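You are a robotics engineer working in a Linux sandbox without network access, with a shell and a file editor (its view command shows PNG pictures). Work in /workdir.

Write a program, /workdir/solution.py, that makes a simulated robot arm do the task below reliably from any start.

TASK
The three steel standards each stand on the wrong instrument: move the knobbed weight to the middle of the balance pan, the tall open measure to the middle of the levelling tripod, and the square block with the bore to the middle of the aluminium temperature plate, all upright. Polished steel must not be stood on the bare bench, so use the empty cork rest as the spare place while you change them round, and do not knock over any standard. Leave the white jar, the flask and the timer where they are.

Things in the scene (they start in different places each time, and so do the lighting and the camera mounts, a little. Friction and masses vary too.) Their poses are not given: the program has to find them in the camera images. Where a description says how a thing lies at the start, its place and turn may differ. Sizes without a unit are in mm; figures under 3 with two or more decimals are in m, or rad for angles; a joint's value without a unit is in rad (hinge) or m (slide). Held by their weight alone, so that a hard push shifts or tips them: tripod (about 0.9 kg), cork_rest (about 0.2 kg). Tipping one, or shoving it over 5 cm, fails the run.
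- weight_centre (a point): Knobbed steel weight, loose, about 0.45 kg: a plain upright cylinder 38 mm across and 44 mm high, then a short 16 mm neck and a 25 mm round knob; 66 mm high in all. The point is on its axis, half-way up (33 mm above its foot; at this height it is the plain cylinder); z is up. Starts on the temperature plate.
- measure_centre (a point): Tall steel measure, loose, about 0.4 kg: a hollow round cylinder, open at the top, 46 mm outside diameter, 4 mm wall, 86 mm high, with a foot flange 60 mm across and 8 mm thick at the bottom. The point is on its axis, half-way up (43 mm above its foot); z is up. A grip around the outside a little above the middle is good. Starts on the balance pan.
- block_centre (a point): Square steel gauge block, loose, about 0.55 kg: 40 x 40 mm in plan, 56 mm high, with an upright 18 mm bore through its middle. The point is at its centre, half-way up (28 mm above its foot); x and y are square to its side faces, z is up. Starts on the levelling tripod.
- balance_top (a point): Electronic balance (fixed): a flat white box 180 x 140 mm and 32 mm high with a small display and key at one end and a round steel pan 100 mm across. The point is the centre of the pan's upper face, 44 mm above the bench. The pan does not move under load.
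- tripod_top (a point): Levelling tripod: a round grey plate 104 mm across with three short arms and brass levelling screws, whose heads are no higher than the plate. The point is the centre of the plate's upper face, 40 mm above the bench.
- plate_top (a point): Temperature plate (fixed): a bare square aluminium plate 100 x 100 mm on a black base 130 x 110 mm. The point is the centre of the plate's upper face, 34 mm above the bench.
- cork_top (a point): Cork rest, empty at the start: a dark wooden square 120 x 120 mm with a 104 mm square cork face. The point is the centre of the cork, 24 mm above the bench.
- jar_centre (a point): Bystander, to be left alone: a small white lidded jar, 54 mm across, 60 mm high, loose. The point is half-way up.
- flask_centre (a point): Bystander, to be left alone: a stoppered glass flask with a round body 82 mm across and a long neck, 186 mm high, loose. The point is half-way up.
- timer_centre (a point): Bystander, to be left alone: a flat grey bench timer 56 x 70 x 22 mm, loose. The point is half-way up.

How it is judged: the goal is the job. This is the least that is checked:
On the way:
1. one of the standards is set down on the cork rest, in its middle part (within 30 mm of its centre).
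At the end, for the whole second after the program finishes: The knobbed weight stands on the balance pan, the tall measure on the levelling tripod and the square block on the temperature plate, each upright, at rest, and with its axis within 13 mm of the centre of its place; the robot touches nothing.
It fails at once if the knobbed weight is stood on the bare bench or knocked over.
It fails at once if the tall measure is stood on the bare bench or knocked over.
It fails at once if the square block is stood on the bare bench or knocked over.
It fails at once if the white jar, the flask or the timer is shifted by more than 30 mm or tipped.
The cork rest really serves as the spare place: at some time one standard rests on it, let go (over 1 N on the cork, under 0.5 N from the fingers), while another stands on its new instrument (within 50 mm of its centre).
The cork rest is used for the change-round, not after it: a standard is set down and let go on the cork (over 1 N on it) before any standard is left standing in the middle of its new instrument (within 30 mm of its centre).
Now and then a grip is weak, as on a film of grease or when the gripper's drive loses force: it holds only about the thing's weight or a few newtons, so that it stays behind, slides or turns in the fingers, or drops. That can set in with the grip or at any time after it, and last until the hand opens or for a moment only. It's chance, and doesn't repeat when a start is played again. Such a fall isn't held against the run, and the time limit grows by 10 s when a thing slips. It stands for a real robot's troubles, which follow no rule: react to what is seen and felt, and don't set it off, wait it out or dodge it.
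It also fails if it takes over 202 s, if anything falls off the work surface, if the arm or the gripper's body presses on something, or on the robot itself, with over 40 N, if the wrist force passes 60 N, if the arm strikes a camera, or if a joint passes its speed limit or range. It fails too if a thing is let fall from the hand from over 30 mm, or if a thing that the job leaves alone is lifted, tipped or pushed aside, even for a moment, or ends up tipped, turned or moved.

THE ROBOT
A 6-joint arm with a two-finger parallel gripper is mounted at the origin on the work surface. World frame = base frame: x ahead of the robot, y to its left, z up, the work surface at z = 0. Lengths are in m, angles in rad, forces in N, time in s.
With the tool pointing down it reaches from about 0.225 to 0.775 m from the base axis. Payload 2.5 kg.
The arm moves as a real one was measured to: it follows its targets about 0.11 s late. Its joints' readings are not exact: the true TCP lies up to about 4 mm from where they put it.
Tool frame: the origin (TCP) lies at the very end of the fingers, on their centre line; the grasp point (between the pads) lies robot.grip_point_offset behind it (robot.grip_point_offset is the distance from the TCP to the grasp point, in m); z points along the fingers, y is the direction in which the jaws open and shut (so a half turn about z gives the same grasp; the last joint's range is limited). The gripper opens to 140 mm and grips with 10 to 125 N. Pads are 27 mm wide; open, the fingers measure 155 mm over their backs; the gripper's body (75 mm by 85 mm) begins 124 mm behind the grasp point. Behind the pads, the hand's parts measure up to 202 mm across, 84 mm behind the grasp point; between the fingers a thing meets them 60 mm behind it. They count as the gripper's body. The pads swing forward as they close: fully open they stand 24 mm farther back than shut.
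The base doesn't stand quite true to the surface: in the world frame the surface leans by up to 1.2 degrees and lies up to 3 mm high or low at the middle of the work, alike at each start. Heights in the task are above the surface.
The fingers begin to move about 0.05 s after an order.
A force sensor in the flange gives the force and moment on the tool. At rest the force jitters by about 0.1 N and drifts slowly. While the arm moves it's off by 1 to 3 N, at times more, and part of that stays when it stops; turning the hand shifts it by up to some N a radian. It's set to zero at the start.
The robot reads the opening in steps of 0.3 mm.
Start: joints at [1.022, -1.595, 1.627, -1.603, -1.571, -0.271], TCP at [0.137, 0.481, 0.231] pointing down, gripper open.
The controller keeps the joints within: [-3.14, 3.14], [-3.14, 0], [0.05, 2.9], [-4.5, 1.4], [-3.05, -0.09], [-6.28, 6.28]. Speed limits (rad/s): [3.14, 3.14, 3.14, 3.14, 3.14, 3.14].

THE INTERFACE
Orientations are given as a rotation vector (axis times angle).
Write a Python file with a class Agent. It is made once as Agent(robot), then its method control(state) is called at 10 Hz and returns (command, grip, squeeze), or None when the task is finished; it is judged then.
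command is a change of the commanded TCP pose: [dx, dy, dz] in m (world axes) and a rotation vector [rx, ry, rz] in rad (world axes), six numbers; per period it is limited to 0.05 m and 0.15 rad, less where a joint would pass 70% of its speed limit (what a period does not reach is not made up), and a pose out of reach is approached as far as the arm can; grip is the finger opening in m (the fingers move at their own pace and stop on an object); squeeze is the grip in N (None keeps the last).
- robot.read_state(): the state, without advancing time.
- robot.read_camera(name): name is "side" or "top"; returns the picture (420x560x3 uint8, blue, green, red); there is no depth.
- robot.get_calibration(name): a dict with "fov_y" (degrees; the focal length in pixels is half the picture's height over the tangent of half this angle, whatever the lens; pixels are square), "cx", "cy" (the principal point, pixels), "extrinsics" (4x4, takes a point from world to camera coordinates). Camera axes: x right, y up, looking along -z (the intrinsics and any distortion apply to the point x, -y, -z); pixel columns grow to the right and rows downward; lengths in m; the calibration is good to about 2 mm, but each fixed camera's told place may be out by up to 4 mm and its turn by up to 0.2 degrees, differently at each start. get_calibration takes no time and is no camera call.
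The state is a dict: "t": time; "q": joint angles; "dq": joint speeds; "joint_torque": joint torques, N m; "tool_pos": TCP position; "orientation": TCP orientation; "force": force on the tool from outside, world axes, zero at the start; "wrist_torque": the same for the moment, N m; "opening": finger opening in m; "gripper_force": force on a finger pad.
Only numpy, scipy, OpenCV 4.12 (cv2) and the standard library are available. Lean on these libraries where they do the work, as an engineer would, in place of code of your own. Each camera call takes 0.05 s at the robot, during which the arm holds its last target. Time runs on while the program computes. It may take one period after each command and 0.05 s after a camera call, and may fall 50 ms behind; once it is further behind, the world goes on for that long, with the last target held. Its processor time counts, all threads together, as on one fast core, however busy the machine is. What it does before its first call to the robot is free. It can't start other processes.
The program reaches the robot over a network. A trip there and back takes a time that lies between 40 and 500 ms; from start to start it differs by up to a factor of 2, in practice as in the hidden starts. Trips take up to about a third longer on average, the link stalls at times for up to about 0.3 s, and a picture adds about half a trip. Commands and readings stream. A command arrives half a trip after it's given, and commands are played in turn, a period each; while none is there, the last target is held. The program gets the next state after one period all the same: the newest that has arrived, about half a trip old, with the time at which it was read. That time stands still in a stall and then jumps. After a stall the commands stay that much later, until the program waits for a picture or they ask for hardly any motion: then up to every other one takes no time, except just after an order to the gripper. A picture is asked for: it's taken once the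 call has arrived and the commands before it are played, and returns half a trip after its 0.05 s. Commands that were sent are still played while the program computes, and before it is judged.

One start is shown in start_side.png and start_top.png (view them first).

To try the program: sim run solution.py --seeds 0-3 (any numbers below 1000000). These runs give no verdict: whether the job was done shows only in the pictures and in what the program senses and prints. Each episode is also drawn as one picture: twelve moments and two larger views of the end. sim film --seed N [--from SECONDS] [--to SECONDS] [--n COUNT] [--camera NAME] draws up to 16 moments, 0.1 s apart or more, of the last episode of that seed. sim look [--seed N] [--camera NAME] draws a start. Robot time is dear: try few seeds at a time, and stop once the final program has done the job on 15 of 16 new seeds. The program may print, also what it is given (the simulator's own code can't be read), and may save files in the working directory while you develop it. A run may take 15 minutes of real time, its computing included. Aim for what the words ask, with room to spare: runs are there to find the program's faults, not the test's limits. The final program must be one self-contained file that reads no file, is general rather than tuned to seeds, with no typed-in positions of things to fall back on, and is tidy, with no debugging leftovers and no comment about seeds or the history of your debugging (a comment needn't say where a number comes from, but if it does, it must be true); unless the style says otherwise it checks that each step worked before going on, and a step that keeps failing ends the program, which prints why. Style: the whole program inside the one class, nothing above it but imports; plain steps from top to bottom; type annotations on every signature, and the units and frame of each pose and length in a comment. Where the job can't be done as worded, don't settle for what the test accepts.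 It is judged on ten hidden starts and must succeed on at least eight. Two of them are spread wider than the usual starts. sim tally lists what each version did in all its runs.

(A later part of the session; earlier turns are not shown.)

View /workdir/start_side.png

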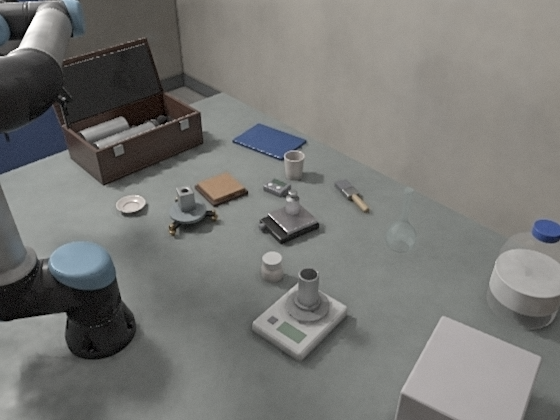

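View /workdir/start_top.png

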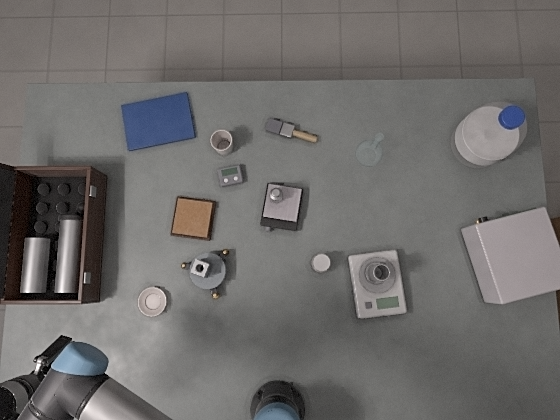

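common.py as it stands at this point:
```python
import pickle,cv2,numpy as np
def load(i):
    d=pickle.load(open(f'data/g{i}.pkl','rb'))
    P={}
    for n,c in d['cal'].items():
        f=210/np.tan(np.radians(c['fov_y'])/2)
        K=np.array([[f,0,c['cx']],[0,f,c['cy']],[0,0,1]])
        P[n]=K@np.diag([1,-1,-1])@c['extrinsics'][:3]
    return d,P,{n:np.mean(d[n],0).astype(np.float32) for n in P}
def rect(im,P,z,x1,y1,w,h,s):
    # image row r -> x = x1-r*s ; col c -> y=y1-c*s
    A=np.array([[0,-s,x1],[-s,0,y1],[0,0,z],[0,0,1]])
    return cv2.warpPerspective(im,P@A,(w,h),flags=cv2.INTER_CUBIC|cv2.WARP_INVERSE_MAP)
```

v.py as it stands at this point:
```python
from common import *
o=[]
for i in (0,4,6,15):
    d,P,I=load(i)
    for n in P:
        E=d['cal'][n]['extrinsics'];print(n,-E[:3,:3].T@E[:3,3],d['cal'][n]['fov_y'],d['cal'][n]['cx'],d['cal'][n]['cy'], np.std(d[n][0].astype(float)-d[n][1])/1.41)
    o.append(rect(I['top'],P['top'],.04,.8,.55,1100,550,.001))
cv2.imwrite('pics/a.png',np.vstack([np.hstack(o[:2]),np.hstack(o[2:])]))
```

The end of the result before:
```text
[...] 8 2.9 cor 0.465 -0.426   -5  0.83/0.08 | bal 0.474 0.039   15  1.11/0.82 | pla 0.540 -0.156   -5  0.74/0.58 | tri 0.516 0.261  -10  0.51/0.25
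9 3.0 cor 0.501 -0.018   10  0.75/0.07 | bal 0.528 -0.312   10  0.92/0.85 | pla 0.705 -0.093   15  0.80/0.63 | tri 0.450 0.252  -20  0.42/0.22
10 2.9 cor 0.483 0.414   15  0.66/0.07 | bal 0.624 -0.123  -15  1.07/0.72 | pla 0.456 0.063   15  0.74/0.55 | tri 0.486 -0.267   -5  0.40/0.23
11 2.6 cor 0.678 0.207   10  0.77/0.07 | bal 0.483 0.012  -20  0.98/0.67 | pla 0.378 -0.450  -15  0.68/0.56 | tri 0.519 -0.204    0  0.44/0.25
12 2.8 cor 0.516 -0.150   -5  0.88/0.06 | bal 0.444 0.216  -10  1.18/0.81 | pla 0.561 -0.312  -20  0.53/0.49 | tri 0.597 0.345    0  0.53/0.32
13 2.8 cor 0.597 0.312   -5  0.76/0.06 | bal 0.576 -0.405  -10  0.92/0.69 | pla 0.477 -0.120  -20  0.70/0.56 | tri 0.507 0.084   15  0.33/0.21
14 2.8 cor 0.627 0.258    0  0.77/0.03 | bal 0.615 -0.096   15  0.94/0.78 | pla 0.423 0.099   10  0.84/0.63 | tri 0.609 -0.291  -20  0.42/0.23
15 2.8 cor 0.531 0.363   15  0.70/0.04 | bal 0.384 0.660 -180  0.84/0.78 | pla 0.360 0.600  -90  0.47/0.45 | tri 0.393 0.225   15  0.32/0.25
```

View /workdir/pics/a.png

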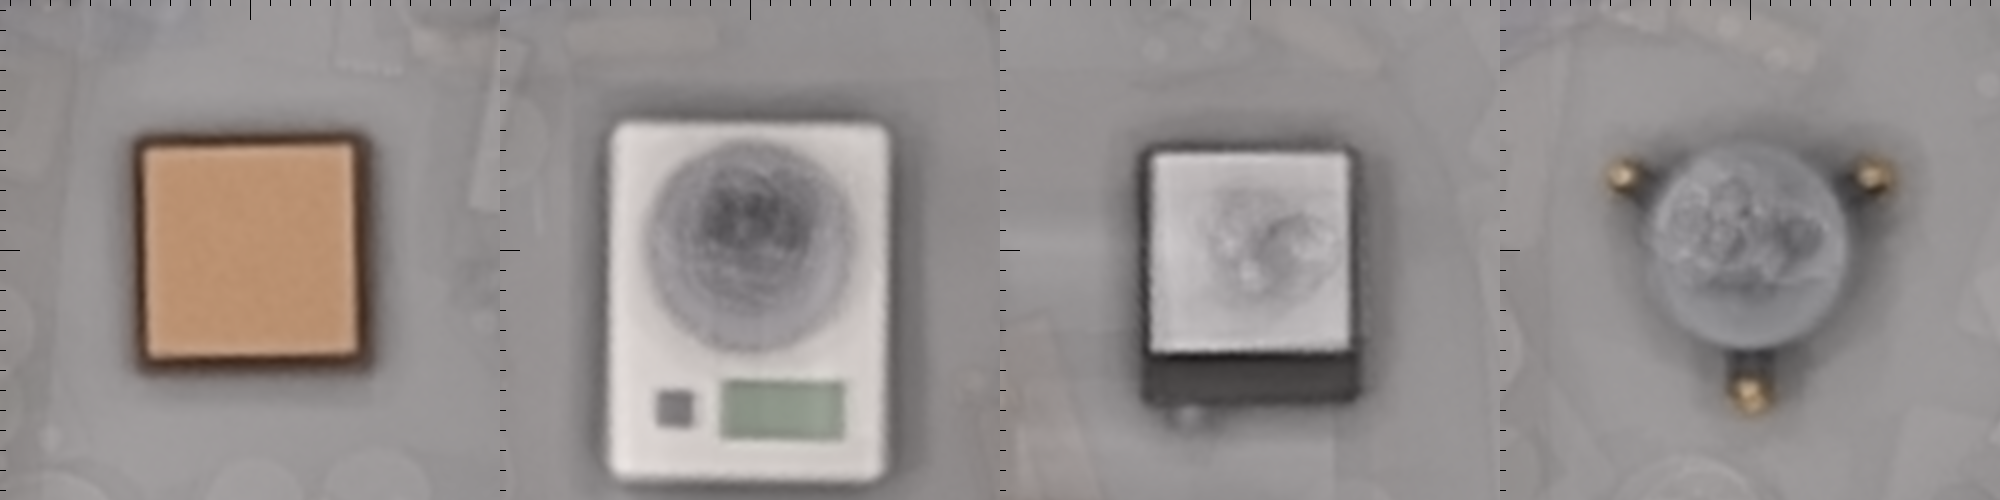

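```bash
cd /workdir; cat > v.py <<'E'
from common import *
al=pickle.load(open('coarse.pkl','rb'))
rows=[]
for name in('plate','tripod','balance'):
  for cam in('top','side'):
    o=[]
    for i in (0,1,3,4,6,9,11,12,14):
        d,P,I=load(i);p=P[cam]@[*al[i][name][:2],.065,1];p=p[:2]/p[2]
        c=cv2.getRectSubPix(I[cam],(56,56),tuple(p))
        o.append(cv2.resize(c,None,fx=4,fy=4,interpolation=cv2.INTER_CUBIC))
    rows.append(np.hstack(o))
cv2.imwrite('pics/a.png',np.clip(np.vstack(rows)*1.2,0,255).astype(np.uint8))
E
python3 v.py
```

View /workdir/pics/a.png

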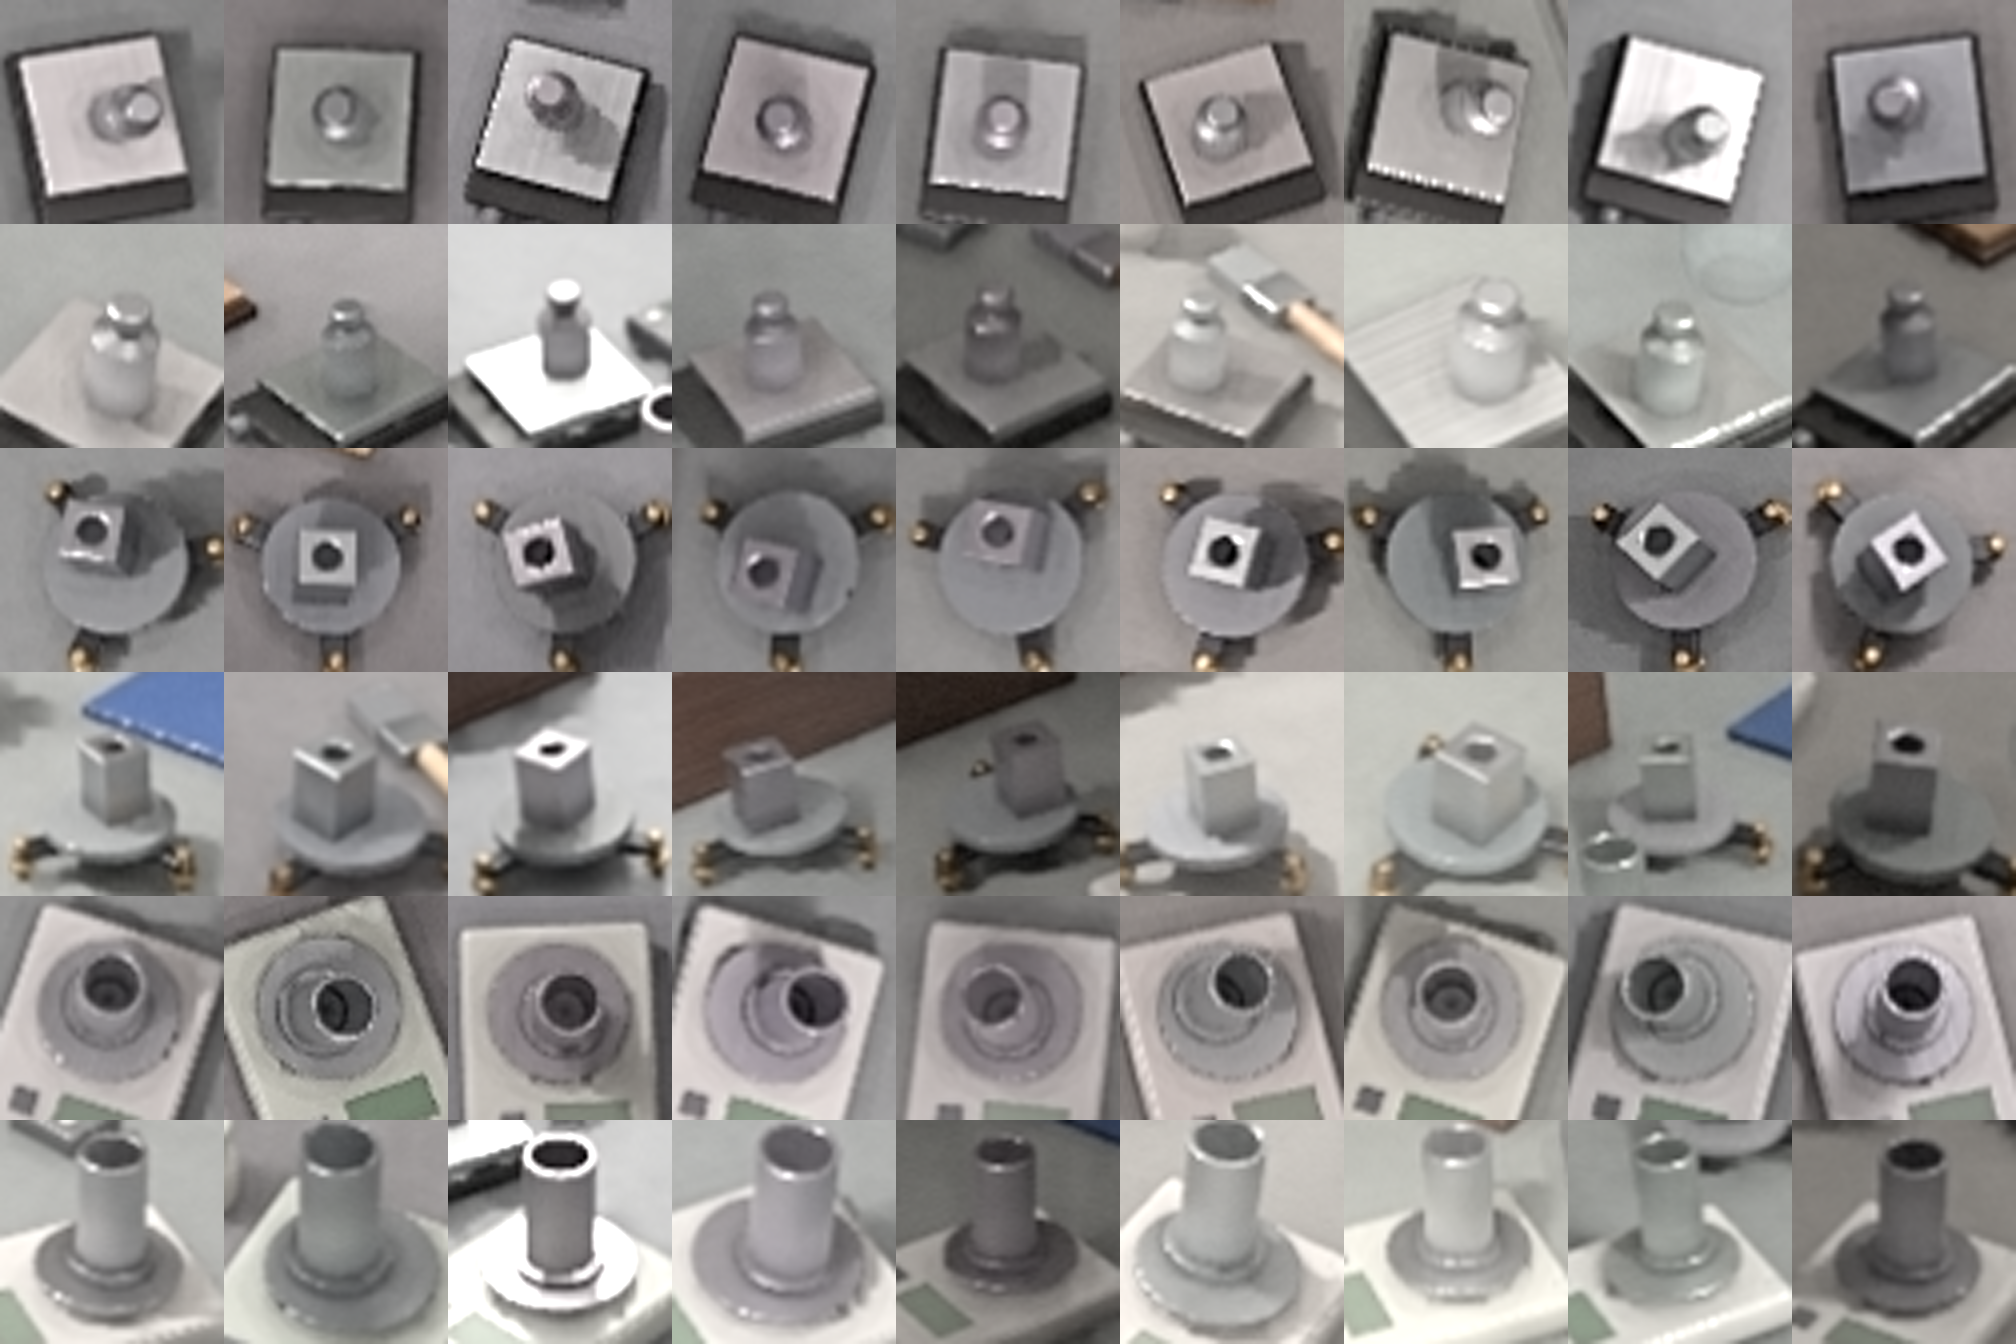

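```bash
cd /workdir; cat > vis.py <<'E'
from common import *
from scipy.spatial.transform import Rotation
GREY,WARM=0,1
# shape, x, y, half x, half y, z, channel, sign(+1 inside higher)
MARKS={
 'cork':[('box',0,0,.052,.052,.024,WARM,1),('box',0,0,.052,.052,.024,GREY,1)],
 'balance':[('box',-.026,0,.09,.07,.030,GREY,1),('disc',0,0,.05,.05,.044,GREY,-1),('box',-.08,-.017,.015,.031,.032,GREY,-1),('box',-.079,.038,.009,.009,.033,GREY,-1)],
 'plate':[('box',0,0,.05,.05,.034,GREY,1),('box',-.012,0,.065,.055,.022,GREY,-1)],
 'tripod':[('disc',0,0,.052,.052,.04,GREY,0)]+[('disc',.072*np.cos(a),.072*np.sin(a),.008,.008,.036,WARM,1) for a in np.radians([60,180,300])],
 'weight':[], 'measure':[('disc',0,0,.019,.019,.086,GREY,-1)],'block':[('disc',0,0,.009,.009,.056,GREY,-1)]}
SOL={'weight':[('disc',.019,0,.043),('disc',.008,.043,.056),('disc',.012,.056,.065)],'measure':[('disc',.03,0,.008),('disc',.023,.008,.086)],'block':[('box',.02,0,.056)]}
TOP={'cork':.024,'balance':.044,'plate':.034,'tripod':.04}
def loop(shape,hx,hy,step=.003):
    if shape=='disc':
        a=np.linspace(0,2*np.pi,max(32,int(2*np.pi*hx/step)),endpoint=False);n=np.c_[np.cos(a),np.sin(a),0*a]
        return n*hx,n
    P=[];N=[]
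    for n,h,l in(((1,0),hx,hy),((-1,0),hx,hy),((0,1),hy,hx),((0,-1),hy,hx)):
        s=np.linspace(-l+.002,l-.002,int(2*l/step));n=np.array([*n,0.]);P.append(n*h+np.outer(s,[-n[1],n[0],0]));N.append(np.tile(n,(len(s),1)))
    return np.vstack(P),np.vstack(N)
def edges(name,eye):
    rows=[]
    def add(p,t,c,s): rows.append(np.c_[p,np.broadcast_to(t,p.shape),np.full(len(p),c),np.full(len(p),s)])
    up=np.array([0,0,1.])
    for sh,x,y,hx,hy,z,c,s in MARKS[name]:
        p,n=loop(sh,hx,hy)
        if eye[2]>z: add(p+[x,y,z],np.cross(up,n),c,s)
    for sh,h,z0,z1 in SOL.get(name,[]):
        p,n=loop(sh,h,h)
        for z in(z0,z1): add(p+z*up,np.cross(up,n),GREY,0)
        a=np.arctan2(eye[1],eye[0])+np.array([-.5,.5])*np.pi if sh=='disc' else np.radians([45,135,225,315])
        r=h if sh=='disc' else h*2**.5
        zs=np.arange(z0+.002,z1,.002)
        if np.hypot(*eye[:2])>.5*abs(eye[2]):
          for b in a: add(np.outer(zs,up)+[r*np.cos(b),r*np.sin(b),0],up,GREY,0)
        else:
          for b in a: add(np.outer(zs[::4],up)+[r*np.cos(b),r*np.sin(b),0],up,GREY,0)
    e=np.vstack(rows)
    ray=e[:,None,:3]+np.arange(.002,.1,.002)[:,None]*eye/np.linalg.norm(eye)
    hid=np.zeros(len(e),bool)
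    for sh,h,z0,z1 in SOL.get(name,[]):
        r=np.linalg.norm(ray[...,:2],2 if sh=='disc' else np.inf,axis=2)
        hid|=((r<h-3e-4)&(ray[...,2]>z0)&(ray[...,2]<z1)).any(1)
    return e[~hid]
def field(im,blur=.6):
    l=np.log(np.clip(im,0,255)+12);out=[]
    for ch,k in((l.mean(2),.05),(np.maximum(l[...,2]-l[...,0],0),.06)):
        ch=cv2.GaussianBlur(ch,(0,0),blur)
        g=np.dstack([cv2.Scharr(ch,-1,1,0),cv2.Scharr(ch,-1,0,1)])/32
        out.append(g/np.sqrt((g*g).sum(2,keepdims=True)+k*k))
    return np.dstack(out)
def proj(P,p):
    h=p@P[:,:3].T+P[:,3];return h[...,:2]/h[...,2:]
def eye(P): return -np.linalg.solve(P[:,:3],P[:,3])
def score(P,F,name,R,pos):
    c=pos.mean(0);e=edges(name,R.T@(eye(P)-c));p=e[:,:3]@R.T
    uv=proj(P,p+c);t=proj(P,p+c+1e-3*e[:,3:6]@R.T)-uv;t/=np.linalg.norm(t,axis=1,keepdims=True)+1e-12
    at=((proj(P,pos)-proj(P,c))[:,None]+uv).astype(np.float32)
    g=cv2.remap(F,at,None,cv2.INTER_LINEAR)
    g=np.where(e[:,6:7]==0,g[...,:2],g[...,2:])
    across=g[...,0]*t[:,1]-g[...,1]*t[:,0];along=g[...,0]*t[:,0]+g[...,1]*t[:,1]
    return (np.where(e[:,7]==0,abs(across),across*e[:,7])-.5*abs(along)).mean(1)
def Rz(a): return Rotation.from_rotvec([0,0,a]).as_matrix()
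def fit(views,name,pos,yaws,span,step):
    for lv in range(2):
        u=np.arange(-span,span+step/2,step);g=pos+np.stack(np.meshgrid(u,u,[0]),-1).reshape(-1,3)
        s=np.array([np.mean([score(P,F,name,Rz(a),g+o) for P,F,o in views],0) for a in yaws])
        k,j=np.unravel_index(s.argmax(),s.shape);pos,yaw=g[j],yaws[k]
        if lv==0:
            far=np.linalg.norm(g-pos,axis=1)>.007;second=s[:,far].max() if far.any() else 0
        span,step=step*1.5,step/4
        if len(yaws)>1: yaws=yaw+np.linspace(-1,1,7)*(yaws[1]-yaws[0])
    return pos,yaw,s.max(),second
S=.003;X1,Y1,W,H=.87,.72,480,280
def search(im,P,name,per):
    F=field(rect(im,P,TOP[name]-.008,X1,Y1,W,H,S),1.)
    F=[np.ascontiguousarray(F[...,k]) for k in range(4)]
    e=edges(name,np.array([0,0,1.]));e=e[e[:,7]!=0]
    yaws=np.radians(np.arange(0,per,6));res=[]
    for a in yaws:
        p=e[:,:3]@Rz(a).T;n=-np.cross(e[:,3:6],[0,0,1])@Rz(a).T*e[:,7:]
        K=np.zeros((4,95,95),np.float32);r,c=(47-np.round(p[:,:2]/S).astype(int)).T;ch=2*e[:,6].astype(int)
        np.add.at(K,(ch,r,c),-n[:,1]);np.add.at(K,(ch+1,r,c),-n[:,0])
        res.append(sum(cv2.filter2D(f,-1,k) for f,k in zip(F,K) if k.any())/len(e))
    res=np.array(res);x,y=np.meshgrid(X1-S*np.arange(H),Y1-S*np.arange(W),indexing='ij')
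    res*=np.hypot(x,y)<.82
    k,r,c=np.unravel_index(res.argmax(),res.shape);m=res.max(0);b=m.max();m[max(r-12,0):r+12,max(c-12,0):c+12]=0
    return np.array([x[r,c],y[r,c],0]),yaws[k],b,m.max()
if __name__=='__main__':
    import time,sys
    al={};tiles=[]
    for i in range(16):
        d,P,I=load(i);F={n:field(I[n]) for n in P};t=time.time();o={};line=''
        for name,per,std in(('cork',90,None),('balance',360,'measure'),('plate',360,'weight'),('tripod',120,'block')):
            p,a,b,b2=search(I['top'],P['top'],name,per)
            pt,a,s,_=fit([(P['top'],F['top'],0)],name,p,a+np.radians([-4,0,4]),.006,.002)
            ps,_,s2,s3=fit([(P['side'],F['side'],0)],name,pt,[a],.024,.002)
            o[name]=(pt,ps,a);line+='\n   %s %.2f/%.2f top %.2f side %.2f/%.2f p %s d %s'%(name[:3],b,b2,s,s2,s3,(pt[:2]*1e3).round(),((ps-pt)[:2]*1e3).round())
            if std:
                V=[(P['top'],F['top'],0),(P['side'],F['side'],ps-pt)];ys=np.radians(np.arange(0,90,6)) if std=='block' else [0]
                c=pt+[0,0,TOP[name]]
                q,b,s,s2=fit(V,std,c,ys,.03,.002)
                q1,b1,s1,s12=fit(V[:1],std,c,ys,.03,.002);q2,b2,s21,s22=fit(V[1:],std,c,ys,.03,.002)
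                line+='  %s %s %.0f %.2f/%.2f  top %s %.0f %.2f/%.2f side %s %.0f %.2f/%.2f'%(std[:3],((q-c)[:2]*1e3).round(),np.degrees(b),s,s2,((q1-q)[:2]*1e3).round(),np.degrees(b1),s1,s12,((q2-q)[:2]*1e3).round(),np.degrees(b2),s21,s22)
                o[std]=(q,b)
        print(i,'%.1f'%(time.time()-t),line);al[i]=o
    pickle.dump(al,open('fine.pkl','wb'))
E
python3 vis.py
```

```text
0 3.3 
   cor 0.46/0.43 top 0.31 side 0.30/0.28 p [407. 220.] d [-13.   7.]
   bal 0.82/0.61 top 0.81 side 0.57/0.43 p [548. -72.] d [-7. -2.]  mea [6. 5.] 0 0.48/0.46  top [-4.  2.] 0 0.59/0.48 side [-6. -7.] 0 0.50/0.47
   pla 0.56/0.50 top 0.29 side 0.38/0.35 p [402. 223.] d [-16. -10.]  wei [-30.  32.] 0 0.18/0.15  top [1. 0.] 0 0.32/0.23 side [  2. -65.] 0 0.11/0.10
   tri 0.67/0.48 top 0.58 side 0.27/0.25 p [624. 263.] d [-10. -10.]  blo [10.  6.] 82 0.71/0.47  top [ 0. -1.] 80 0.75/0.45 side [0. 1.] 82 0.68/0.53
1 3.2 
   cor 0.56/0.37 top 0.48 side 0.42/0.36 p [501. 377.] d [-3. -8.]
   bal 0.76/0.59 top 0.71 side 0.63/0.43 p [ 365. -272.] d [  1. -13.]  mea [-4. 10.] 0 0.53/0.42  top [-1.  1.] 0 0.54/0.46 side [ 1. -1.] 0 0.55/0.51
   pla 0.59/0.46 top 0.56 side 0.27/0.09 p [523. 169.] d [ -6. -27.]  wei [-2. -2.] 0 0.38/0.34  top [-2. -5.] 0 0.51/0.48 side [ 8. 14.] 0 0.39/0.30
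   tri 0.59/0.41 top 0.69 side 0.36/0.28 p [ 698. -133.] d [ -2. -15.]  blo [-10.   8.] 84 0.73/0.41  top [ 1. -1.] 84 0.79/0.42 side [1. 2.] -2 0.70/0.51
2 3.3 
   cor 0.48/0.40 top 0.31 side 0.36/0.28 p [ 420. -248.] d [ 7. 13.]
   bal 0.86/0.65 top 0.83 side 0.58/0.41 p [ 659. -163.] d [1. 7.]  mea [5. 4.] 0 0.49/0.44  top [-1.  1.] 0 0.56/0.49 side [ 1. -1.] 0 0.46/0.39
   pla 0.62/0.46 top 0.58 side 0.31/0.29 p [492. 108.] d [-10.  -8.]  wei [14. -4.] 0 0.43/0.40  top [-10.  -8.] 0 0.46/0.46 side [10. 14.] 0 0.60/0.51
   tri 0.59/0.49 top 0.63 side 0.28/0.25 p [626. 350.] d [-1.  8.]  blo [1. 4.] 46 0.71/0.49  top [0. 1.] 46 0.76/0.50 side [-2. -2.] 56 0.70/0.56
3 3.2 
   cor 0.52/0.40 top 0.32 side 0.24/0.23 p [ 387. -264.] d [-5. -7.]
   bal 0.77/0.56 top 0.77 side 0.31/0.22 p [488. -82.] d [ 0. -6.]  mea [-4.  2.] 0 0.56/0.45  top [ 1. -2.] 0 0.57/0.51 side [1. 2.] 0 0.63/0.53
   pla 0.68/0.60 top 0.58 side 0.39/0.31 p [546. 100.] d [-5. -5.]  wei [10.  2.] 0 0.60/0.49  top [1. 0.] 0 0.58/0.51 side [2. 3.] 0 0.64/0.56
   tri 0.71/0.51 top 0.52 side 0.27/0.25 p [469. 298.] d [-12. -17.]  blo [ 4. 10.] 14 0.52/0.49  top [-4. -5.] 18 0.70/0.46 side [4. 7.] 18 0.73/0.50
4 3.2 
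   cor 0.52/0.44 top 0.32 side 0.30/0.28 p [715. -24.] d [-13.  -7.]
   bal 0.82/0.61 top 0.79 side 0.66/0.38 p [ 440. -337.] d [ 1. -1.]  mea [ 1. -5.] 0 0.59/0.44  top [0. 0.] 0 0.61/0.48 side [1. 0.] 0 0.58/0.49
   pla 0.73/0.50 top 0.67 side 0.34/0.31 p [475. 100.] d [ -9. -12.]  wei [-11.  -1.] 0 0.43/0.38  top [ 1. -1.] 0 0.61/0.50 side [ 9. 13.] 0 0.41/0.38
   tri 0.72/0.50 top 0.64 side 0.30/0.27 p [472. 406.] d [-7. -2.]  blo [-13.  -1.] 76 0.64/0.39  top [0. 0.] 76 0.65/0.40 side [ 1. -1.] 78 0.64/0.45
5 3.2 
   cor 0.45/0.43 top 0.30 side 0.09/0.10 p [ 638. -134.] d [12.  9.]
   bal 0.79/0.56 top 0.80 side 0.51/0.44 p [608. 316.] d [2. 6.]  mea [ 4. -6.] 0 0.50/0.42  top [-0.  0.] 0 0.50/0.41 side [2. 1.] 0 0.52/0.42
   pla 0.73/0.55 top 0.61 side 0.27/0.20 p [ 636. -133.] d [-5. -7.]  wei [ 4. -0.] 0 0.39/0.33  top [ 0. -1.] 0 0.46/0.41 side [11. 13.] 0 0.39/0.36
   tri 0.73/0.49 top 0.60 side 0.38/0.33 p [ 530. -419.] d [-1. -5.]  blo [-5. -4.] 12 0.55/0.40  top [-3. -3.] 8 0.79/0.39 side [3. 4.] 10 0.68/0.45
6 3.3 
   cor 0.60/0.35 top 0.45 side 0.30/0.24 p [ 510. -309.] d [9. 1.]
   bal 0.80/0.55 top 0.81 side 0.57/0.43 p [577. 146.] d [4. 4.]  mea [-7. -0.] 0 0.45/0.44  top [-1.  1.] 0 0.47/0.43 side [6. 6.] 0 0.50/0.47
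   pla 0.68/0.45 top 0.77 side 0.31/0.22 p [ 626. -106.] d [ 4. -6.]  wei [-8. 12.] 0 0.45/0.41  top [ 1. -7.] 0 0.57/0.51 side [4. 5.] 0 0.46/0.44
   tri 0.62/0.44 top 0.57 side 0.35/0.28 p [478. 332.] d [2. 0.]  blo [16. -3.] 80 0.61/0.41  top [-1. -1.] 80 0.68/0.37 side [2. 3.] 76 0.59/0.49
7 3.2 
   cor 0.49/0.43 top 0.43 side 0.33/0.28 p [511. 410.] d [ 5. 12.]
   bal 0.76/0.60 top 0.71 side 0.53/0.39 p [424.  73.] d [-2.  4.]  mea [-1. -7.] 0 0.58/0.50  top [-1. -1.] 0 0.56/0.47 side [1. 1.] 0 0.62/0.52
   pla 0.57/0.51 top 0.61 side 0.43/0.28 p [ 648. -191.] d [3. 2.]  wei [-6.  2.] 0 0.49/0.44  top [ 6. -4.] 0 0.54/0.44 side [2. 3.] 0 0.62/0.49
   tri 0.63/0.45 top 0.64 side 0.31/0.26 p [ 398. -242.] d [-1.  6.]  blo [ 5. 11.] 42 0.72/0.45  top [-1.  1.] 42 0.66/0.43 side [2. 0.] 42 0.83/0.62
8 3.3 
   cor 0.46/0.43 top 0.38 side 0.41/0.32 p [ 470. -422.] d [-5. -8.]
   bal 0.76/0.58 top 0.72 side 0.61/0.45 p [475.  40.] d [-4. -8.]  mea [-3. -2.] 0 0.47/0.40  top [2. 1.] 0 0.54/0.50 side [4. 4.] 0 0.43/0.42
   pla 0.72/0.43 top 0.56 side 0.32/0.19 p [ 540. -157.] d [-10. -13.]  wei [-12. -10.] 0 0.43/0.38  top [ 3. -3.] 0 0.58/0.50 side [12. 13.] 0 0.39/0.36
   tri 0.70/0.49 top 0.65 side 0.32/0.26 p [517. 262.] d [ -8. -13.]  blo [0. 0.] 74 0.63/0.39  top [ 0. -1.] 72 0.74/0.43 side [-0.  2.] 74 0.57/0.41
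9 3.3 
   cor 0.42/0.36 top 0.23 side 0.41/0.37 p [497. -22.] d [-7. 10.]
   bal 0.77/0.58 top 0.68 side 0.55/0.44 p [ 529. -313.] d [-8.  1.]  mea [4. 8.] 0 0.49/0.43  top [4. 4.] 0 0.48/0.45 side [0. 1.] 0 0.51/0.44
   pla 0.61/0.55 top 0.61 side 0.29/0.25 p [706. -91.] d [-16.   2.]  wei [-12.   1.] 0 0.38/0.35  top [ 2. 11.] 0 0.47/0.46 side [11. 10.] 0 0.39/0.35
   tri 0.64/0.46 top 0.58 side 0.28/0.26 p [448. 254.] d [-13.  -3.]  blo [ 4. -4.] 72 0.68/0.43  top [ 0. -1.] 74 0.79/0.42 side [0. 2.] 74 0.61/0.41
10 3.3 
   cor 0.59/0.40 top 0.42 side 0.42/0.41 p [480. 410.] d [-2. 16.]
   bal 0.83/0.58 top 0.85 side 0.55/0.41 p [ 625. -124.] d [0. 5.]  mea [-3.  8.] 0 0.48/0.44  top [0. 5.] 0 0.46/0.38 side [1. 3.] 0 0.51/0.50
   pla 0.73/0.52 top 0.70 side 0.28/0.16 p [456.  63.] d [-8. -3.]  wei [10.  6.] 0 0.39/0.33  top [-1. -1.] 0 0.55/0.43 side [ 9. 12.] 0 0.35/0.33
   tri 0.65/0.45 top 0.68 side 0.37/0.31 p [ 488. -271.] d [-1.  5.]  blo [-4. -6.] 24 0.72/0.43  top [-1.  1.] 24 0.82/0.44 side [2. 0.] 22 0.65/0.48
11 3.2 
   cor 0.48/0.35 top 0.33 side 0.28/0.26 p [682. 203.] d [-6. -2.]
   bal 0.78/0.58 top 0.72 side 0.61/0.50 p [484.  15.] d [6. 3.]  mea [-1. -3.] 0 0.46/0.43  top [-1.  6.] 0 0.54/0.52 side [7. 8.] 0 0.47/0.43
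   pla 0.54/0.49 top 0.43 side 0.35/0.18 p [ 376. -455.] d [ 4. -2.]  wei [  9. -10.] 0 0.35/0.33  top [-5. -2.] 0 0.45/0.38 side [-1.  5.] 0 0.34/0.32
   tri 0.65/0.47 top 0.56 side 0.41/0.30 p [ 522. -209.] d [4. 2.]  blo [ -4. -11.] 10 0.62/0.37  top [-1.  0.] 8 0.76/0.44 side [2. 2.] 10 0.54/0.33
12 3.1 
   cor 0.56/0.45 top 0.40 side 0.42/0.39 p [ 513. -148.] d [2. 1.]
   bal 0.75/0.57 top 0.71 side 0.62/0.47 p [446. 214.] d [-11.   2.]  mea [7. 6.] 0 0.48/0.41  top [-1.  1.] 0 0.55/0.47 side [2. 1.] 0 0.44/0.38
   pla 0.53/0.51 top 0.44 side 0.31/0.28 p [ 562. -323.] d [-7. -8.]  wei [-16.  -4.] 0 0.43/0.40  top [0. 0.] 0 0.63/0.52 side [ 7. 19.] 0 0.42/0.32
   tri 0.72/0.48 top 0.59 side 0.25/0.20 p [602. 348.] d [-14.  -1.]  blo [4. 3.] 50 0.70/0.40  top [-1.  0.] 48 0.82/0.45 side [1. 1.] 50 0.61/0.48
13 3.1 
   cor 0.64/0.40 top 0.56 side 0.28/0.25 p [595. 308.] d [-22. -21.]
   bal 0.73/0.56 top 0.66 side 0.57/0.40 p [ 574. -404.] d [-5. -2.]  mea [ 5. -2.] 0 0.52/0.47  top [ 1. -1.] 0 0.52/0.46 side [1. 1.] 0 0.53/0.46
   pla 0.65/0.48 top 0.62 side 0.35/0.27 p [ 479. -122.] d [-14. -10.]  wei [-16.  -5.] 0 0.40/0.38  top [-2.  7.] 0 0.50/0.47 side [9. 9.] 0 0.52/0.43
   tri 0.62/0.43 top 0.64 side 0.35/0.30 p [510.  85.] d [-15. -10.]  blo [12. 11.] 12 0.54/0.46  top [-1. -1.] 12 0.80/0.44 side [6. 6.] 10 0.63/0.41
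14 3.3 
   cor 0.53/0.30 top 0.45 side 0.31/0.29 p [622. 255.] d [ 7. -2.]
   bal 0.66/0.55 top 0.55 side 0.57/0.43 p [613. -96.] d [ 2. -6.]  mea [ 2. -0.] 0 0.56/0.41  top [ 0. -1.] 0 0.58/0.44 side [-0.  1.] 0 0.56/0.48
   pla 0.66/0.59 top 0.68 side 0.15/0.12 p [424.  98.] d [ -4. -15.]  wei [4. 7.] 0 0.43/0.35  top [1. 0.] 0 0.57/0.45 side [ 3. 10.] 0 0.42/0.38
   tri 0.63/0.47 top 0.50 side 0.37/0.26 p [ 612. -294.] d [ 0. -3.]  blo [-3.  7.] 32 0.69/0.44  top [-1.  0.] 36 0.77/0.54 side [-1.  0.] 32 0.63/0.43
15 3.1 
   cor 0.53/0.40 top 0.41 side 0.34/0.28 p [527. 359.] d [ 2. -2.]
   bal 0.70/0.61 top 0.54 side 0.59/0.48 p [614. -15.] d [-4. -3.]  mea [1. 8.] 0 0.49/0.43  top [0. 1.] 0 0.54/0.43 side [-1. -1.] 0 0.47/0.43
   pla 0.52/0.43 top 0.41 side 0.31/0.28 p [ 568. -208.] d [ -4. -15.]  wei [  2. -10.] 0 0.46/0.44  top [ 5. -5.] 0 0.69/0.62 side [ 9. 13.] 0 0.36/0.35
   tri 0.59/0.42 top 0.60 side 0.32/0.28 p [395. 225.] d [-5. -9.]  blo [9. 6.] 76 0.70/0.43  top [0. 0.] 76 0.81/0.42 side [-2.  2.] 80 0.61/0.49
```

```bash
cd /workdir; python3 - <<'E'
s=open('vis.py').read()
a=s.index('def field');b=s.index('def proj')
s=s[:a]+'''def field(im,blur=.6):
    im=np.clip(im,0,255);l=np.sqrt(im.mean(2)/np.median(im));w=(im[...,2]-im[...,0])/np.median(im);out=[]
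    for ch,k in((l,.02),(w,.04)):
        ch=cv2.GaussianBlur(ch,(0,0),blur)
        g=np.dstack([cv2.Scharr(ch,-1,1,0),cv2.Scharr(ch,-1,0,1)])/32
        e=(g*g).sum(2)
        out.append(g/np.sqrt(.3*e+cv2.GaussianBlur(e,(0,0),2.)+k*k)[...,None])
    return np.dstack(out)
'''+s[b:]
s=s.replace("'plate':[('box',0,0,.05,.05,.034,GREY,1),('box',-.012,0,.065,.055,.022,GREY,-1)]","'plate':[('box',0,0,.05,.05,.034,GREY,1),('box',-.012,0,.065,.055,.022,GREY,-1)]")
open('vis.py','w').write(s)
E
python3 vis.py > o.txt; head -45 o.txt
cat > v.py <<'E'
from vis import *
al=pickle.load(open('fine.pkl','rb'))
rows=[]
for name,std in(('plate','weight'),('tripod','block'),('balance','measure')):
  for k,cam in enumerate(('top','side')):
    o=[]
    for i in (0,1,3,4,5,9,11):
        d,P,I=load(i);P=P[cam];st=al[i][name];p=proj(P,st[k]+[0,0,.05])
        c=cv2.getRectSubPix(I[cam],(72,72),tuple(p))
        c=np.clip(cv2.resize(c,None,fx=4,fy=4,interpolation=cv2.INTER_CUBIC)*1.2,0,255).astype(np.uint8)
        for n,pos,a,col in((name,st[k],st[2],(0,255,0)),(std,al[i][std][0]+st[k]-st[0],al[i][std][1],(0,0,255))):
            e=edges(n,Rz(a).T@(eye(P)-pos))
            for u in (proj(P,e[:,:3]@Rz(a).T+pos)-p)*4+143.5: cv2.circle(c,tuple(np.round(u).astype(int)),0,col,2 if 0 else 1)
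        o.append(c)
    rows.append(np.hstack(o))
cv2.imwrite('pics/a.png',np.vstack(rows))
E
python3 v.py
```

View /workdir/pics/a.png

```text
0 3.1 
   cor 0.95/0.56 top 0.95 side 0.60/0.54 p [405. 224.] d [-11.  -5.]
   bal 0.89/0.67 top 0.94 side 0.65/0.45 p [548. -72.] d [-8. -3.]  mea [ 1. -0.] 0 0.51/0.48  top [1. 7.] 0 0.57/0.47 side [-1. -2.] 0 0.51/0.49
   pla 0.48/0.44 top 0.65 side 0.39/0.22 p [ 468. -419.] d [-5. -4.]  wei [-0. -7.] 0 0.50/0.41  top [-1. -5.] 0 0.60/0.47 side [-1.  0.] 0 0.43/0.40
   tri 0.77/0.55 top 0.72 side 0.37/0.31 p [624. 263.] d [-11.  -9.]  blo [10.  5.] 82 0.73/0.41  top [0. 0.] 82 0.76/0.37 side [0. 1.] 82 0.71/0.51
1 3.1 
   cor 0.96/0.48 top 0.99 side 0.78/0.64 p [498. 381.] d [ -3. -17.]
   bal 0.86/0.68 top 0.81 side 0.69/0.43 p [ 364. -272.] d [  2. -13.]  mea [-4.  9.] 0 0.53/0.44  top [-1.  1.] 0 0.53/0.48 side [ 1. -1.] 0 0.57/0.50
   pla 0.59/0.37 top 0.63 side 0.27/0.15 p [522. 169.] d [ -6. -27.]  wei [-2. -3.] 0 0.39/0.34  top [ 1. -1.] 0 0.52/0.47 side [ 9. 15.] 0 0.40/0.31
   tri 0.69/0.50 top 0.81 side 0.42/0.32 p [ 699. -133.] d [ -0. -14.]  blo [-10.   8.] 86 0.77/0.37  top [ 0. -1.] 84 0.85/0.38 side [-0.  1.] 88 0.73/0.46
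2 3.1 
   cor 1.00/0.44 top 0.97 side 0.76/0.47 p [ 422. -244.] d [1. 7.]
   bal 0.93/0.69 top 0.96 side 0.66/0.42 p [ 659. -162.] d [1. 7.]  mea [6. 4.] 0 0.48/0.43  top [-1.  1.] 0 0.52/0.48 side [ 0. -1.] 0 0.45/0.39
   pla 0.64/0.40 top 0.62 side 0.33/0.28 p [492. 108.] d [ -9. -10.]  wei [13. -3.] 0 0.41/0.39  top [ 1. -3.] 0 0.47/0.43 side [10. 14.] 0 0.64/0.47
   tri 0.79/0.57 top 0.80 side 0.37/0.27 p [626. 350.] d [-2.  7.]  blo [0. 4.] 46 0.74/0.45  top [0. 0.] 46 0.78/0.44 side [ 0. -2.] 48 0.72/0.54
3 3.1 
   cor 0.94/0.44 top 0.94 side 0.50/0.38 p [ 386. -269.] d [1. 1.]
   bal 0.85/0.59 top 0.88 side 0.31/0.22 p [489. -82.] d [ 0. -4.]  mea [-5.  1.] 0 0.57/0.47  top [ 0. -1.] 0 0.55/0.45 side [1. 1.] 0 0.62/0.49
   pla 0.64/0.45 top 0.59 side 0.28/0.24 p [546.  98.] d [ -9. -20.]  wei [17. 21.] 0 0.45/0.40  top [ -5. -18.] 0 0.61/0.50 side [-1. -1.] 0 0.66/0.49
   tri 0.81/0.55 top 0.64 side 0.29/0.24 p [469. 300.] d [-7. -7.]  blo [2. 5.] 18 0.72/0.42  top [-1.  0.] 18 0.70/0.42 side [ 1. -1.] 18 0.77/0.51
4 3.1 
   cor 0.96/0.55 top 0.94 side 0.50/0.40 p [712. -27.] d [-6.  1.]
   bal 0.89/0.68 top 0.92 side 0.74/0.39 p [ 440. -337.] d [ 1. -1.]  mea [ 1. -5.] 0 0.61/0.46  top [0. 0.] 0 0.60/0.48 side [1. 0.] 0 0.61/0.50
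   pla 0.72/0.40 top 0.71 side 0.34/0.28 p [474. 100.] d [ -9. -13.]  wei [-9. -2.] 0 0.42/0.37  top [0. 0.] 0 0.61/0.52 side [ 8. 15.] 0 0.42/0.40
   tri 0.74/0.52 top 0.75 side 0.32/0.28 p [472. 406.] d [-7. -3.]  blo [-13.  -2.] 76 0.65/0.36  top [-1.  0.] 76 0.69/0.36 side [1. 0.] 78 0.64/0.47
5 3.0 
   cor 0.97/0.41 top 0.99 side 0.78/0.59 p [414. 171.] d [1. 3.]
   bal 0.85/0.58 top 0.92 side 0.59/0.42 p [608. 317.] d [2. 5.]  mea [ 6. -6.] 0 0.48/0.37  top [-2. -1.] 0 0.48/0.40 side [1. 1.] 0 0.50/0.39
   pla 0.70/0.43 top 0.65 side 0.27/0.21 p [ 636. -133.] d [-5. -8.]  wei [ 3. -0.] 0 0.36/0.33  top [-1. -2.] 0 0.45/0.37 side [3. 4.] 0 0.35/0.35
   tri 0.73/0.52 top 0.70 side 0.48/0.37 p [ 530. -420.] d [ 5. -1.]  blo [-8. -4.] 8 0.74/0.38  top [ 0. -1.] 10 0.82/0.37 side [0. 2.] 10 0.74/0.51
6 3.0 
   cor 0.93/0.42 top 0.94 side 0.65/0.48 p [ 513. -311.] d [3. 4.]
   bal 0.91/0.61 top 0.93 side 0.64/0.42 p [577. 146.] d [4. 4.]  mea [-7. -1.] 0 0.47/0.44  top [-2.  1.] 0 0.48/0.43 side [1. 1.] 0 0.49/0.49
   pla 0.68/0.36 top 0.78 side 0.31/0.19 p [ 627. -106.] d [ 4. -6.]  wei [-8. 12.] 0 0.44/0.40  top [ 1. -7.] 0 0.60/0.49 side [1. 2.] 0 0.48/0.42
   tri 0.68/0.48 top 0.69 side 0.38/0.29 p [478. 334.] d [ 2. -1.]  blo [15. -5.] 80 0.64/0.38  top [ 0. -1.] 80 0.72/0.40 side [2. 3.] 78 0.62/0.43
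7 3.2 
   cor 0.92/0.46 top 0.92 side 0.64/0.56 p [514. 414.] d [-4.  3.]
   bal 0.83/0.65 top 0.81 side 0.61/0.38 p [424.  73.] d [-2.  4.]  mea [-2. -7.] 0 0.57/0.47  top [-1. -1.] 0 0.52/0.45 side [2. 1.] 0 0.64/0.52
   pla 0.57/0.53 top 0.56 side 0.29/0.16 p [ 650. -190.] d [-1.  2.]  wei [-2.  4.] 0 0.50/0.42  top [ 1. -6.] 0 0.56/0.39 side [0. 0.] 0 0.65/0.48
   tri 0.73/0.51 top 0.75 side 0.46/0.27 p [ 399. -242.] d [-1.  7.]  blo [ 5. 11.] 42 0.74/0.42  top [-2.  2.] 44 0.66/0.42 side [ 1. -1.] 42 0.91/0.59
8 3.3 
   cor 0.90/0.49 top 0.95 side 0.75/0.46 p [ 466. -426.] d [-2. -4.]
   bal 0.89/0.64 top 0.86 side 0.70/0.45 p [475.  39.] d [-4. -7.]  mea [-3. -2.] 0 0.46/0.44  top [ 0. -6.] 0 0.52/0.50 side [4. 4.] 0 0.48/0.45
   pla 0.66/0.36 top 0.61 side 0.31/0.18 p [ 539. -157.] d [ -8. -13.]  wei [-11.  -9.] 0 0.44/0.40  top [ 3. -4.] 0 0.60/0.47 side [11. 12.] 0 0.44/0.40
   tri 0.69/0.53 top 0.73 side 0.38/0.30 p [518. 262.] d [ -8. -13.]  blo [-0. -1.] 74 0.68/0.38  top [ 0. -1.] 74 0.77/0.42 side [0. 2.] 76 0.62/0.46
```

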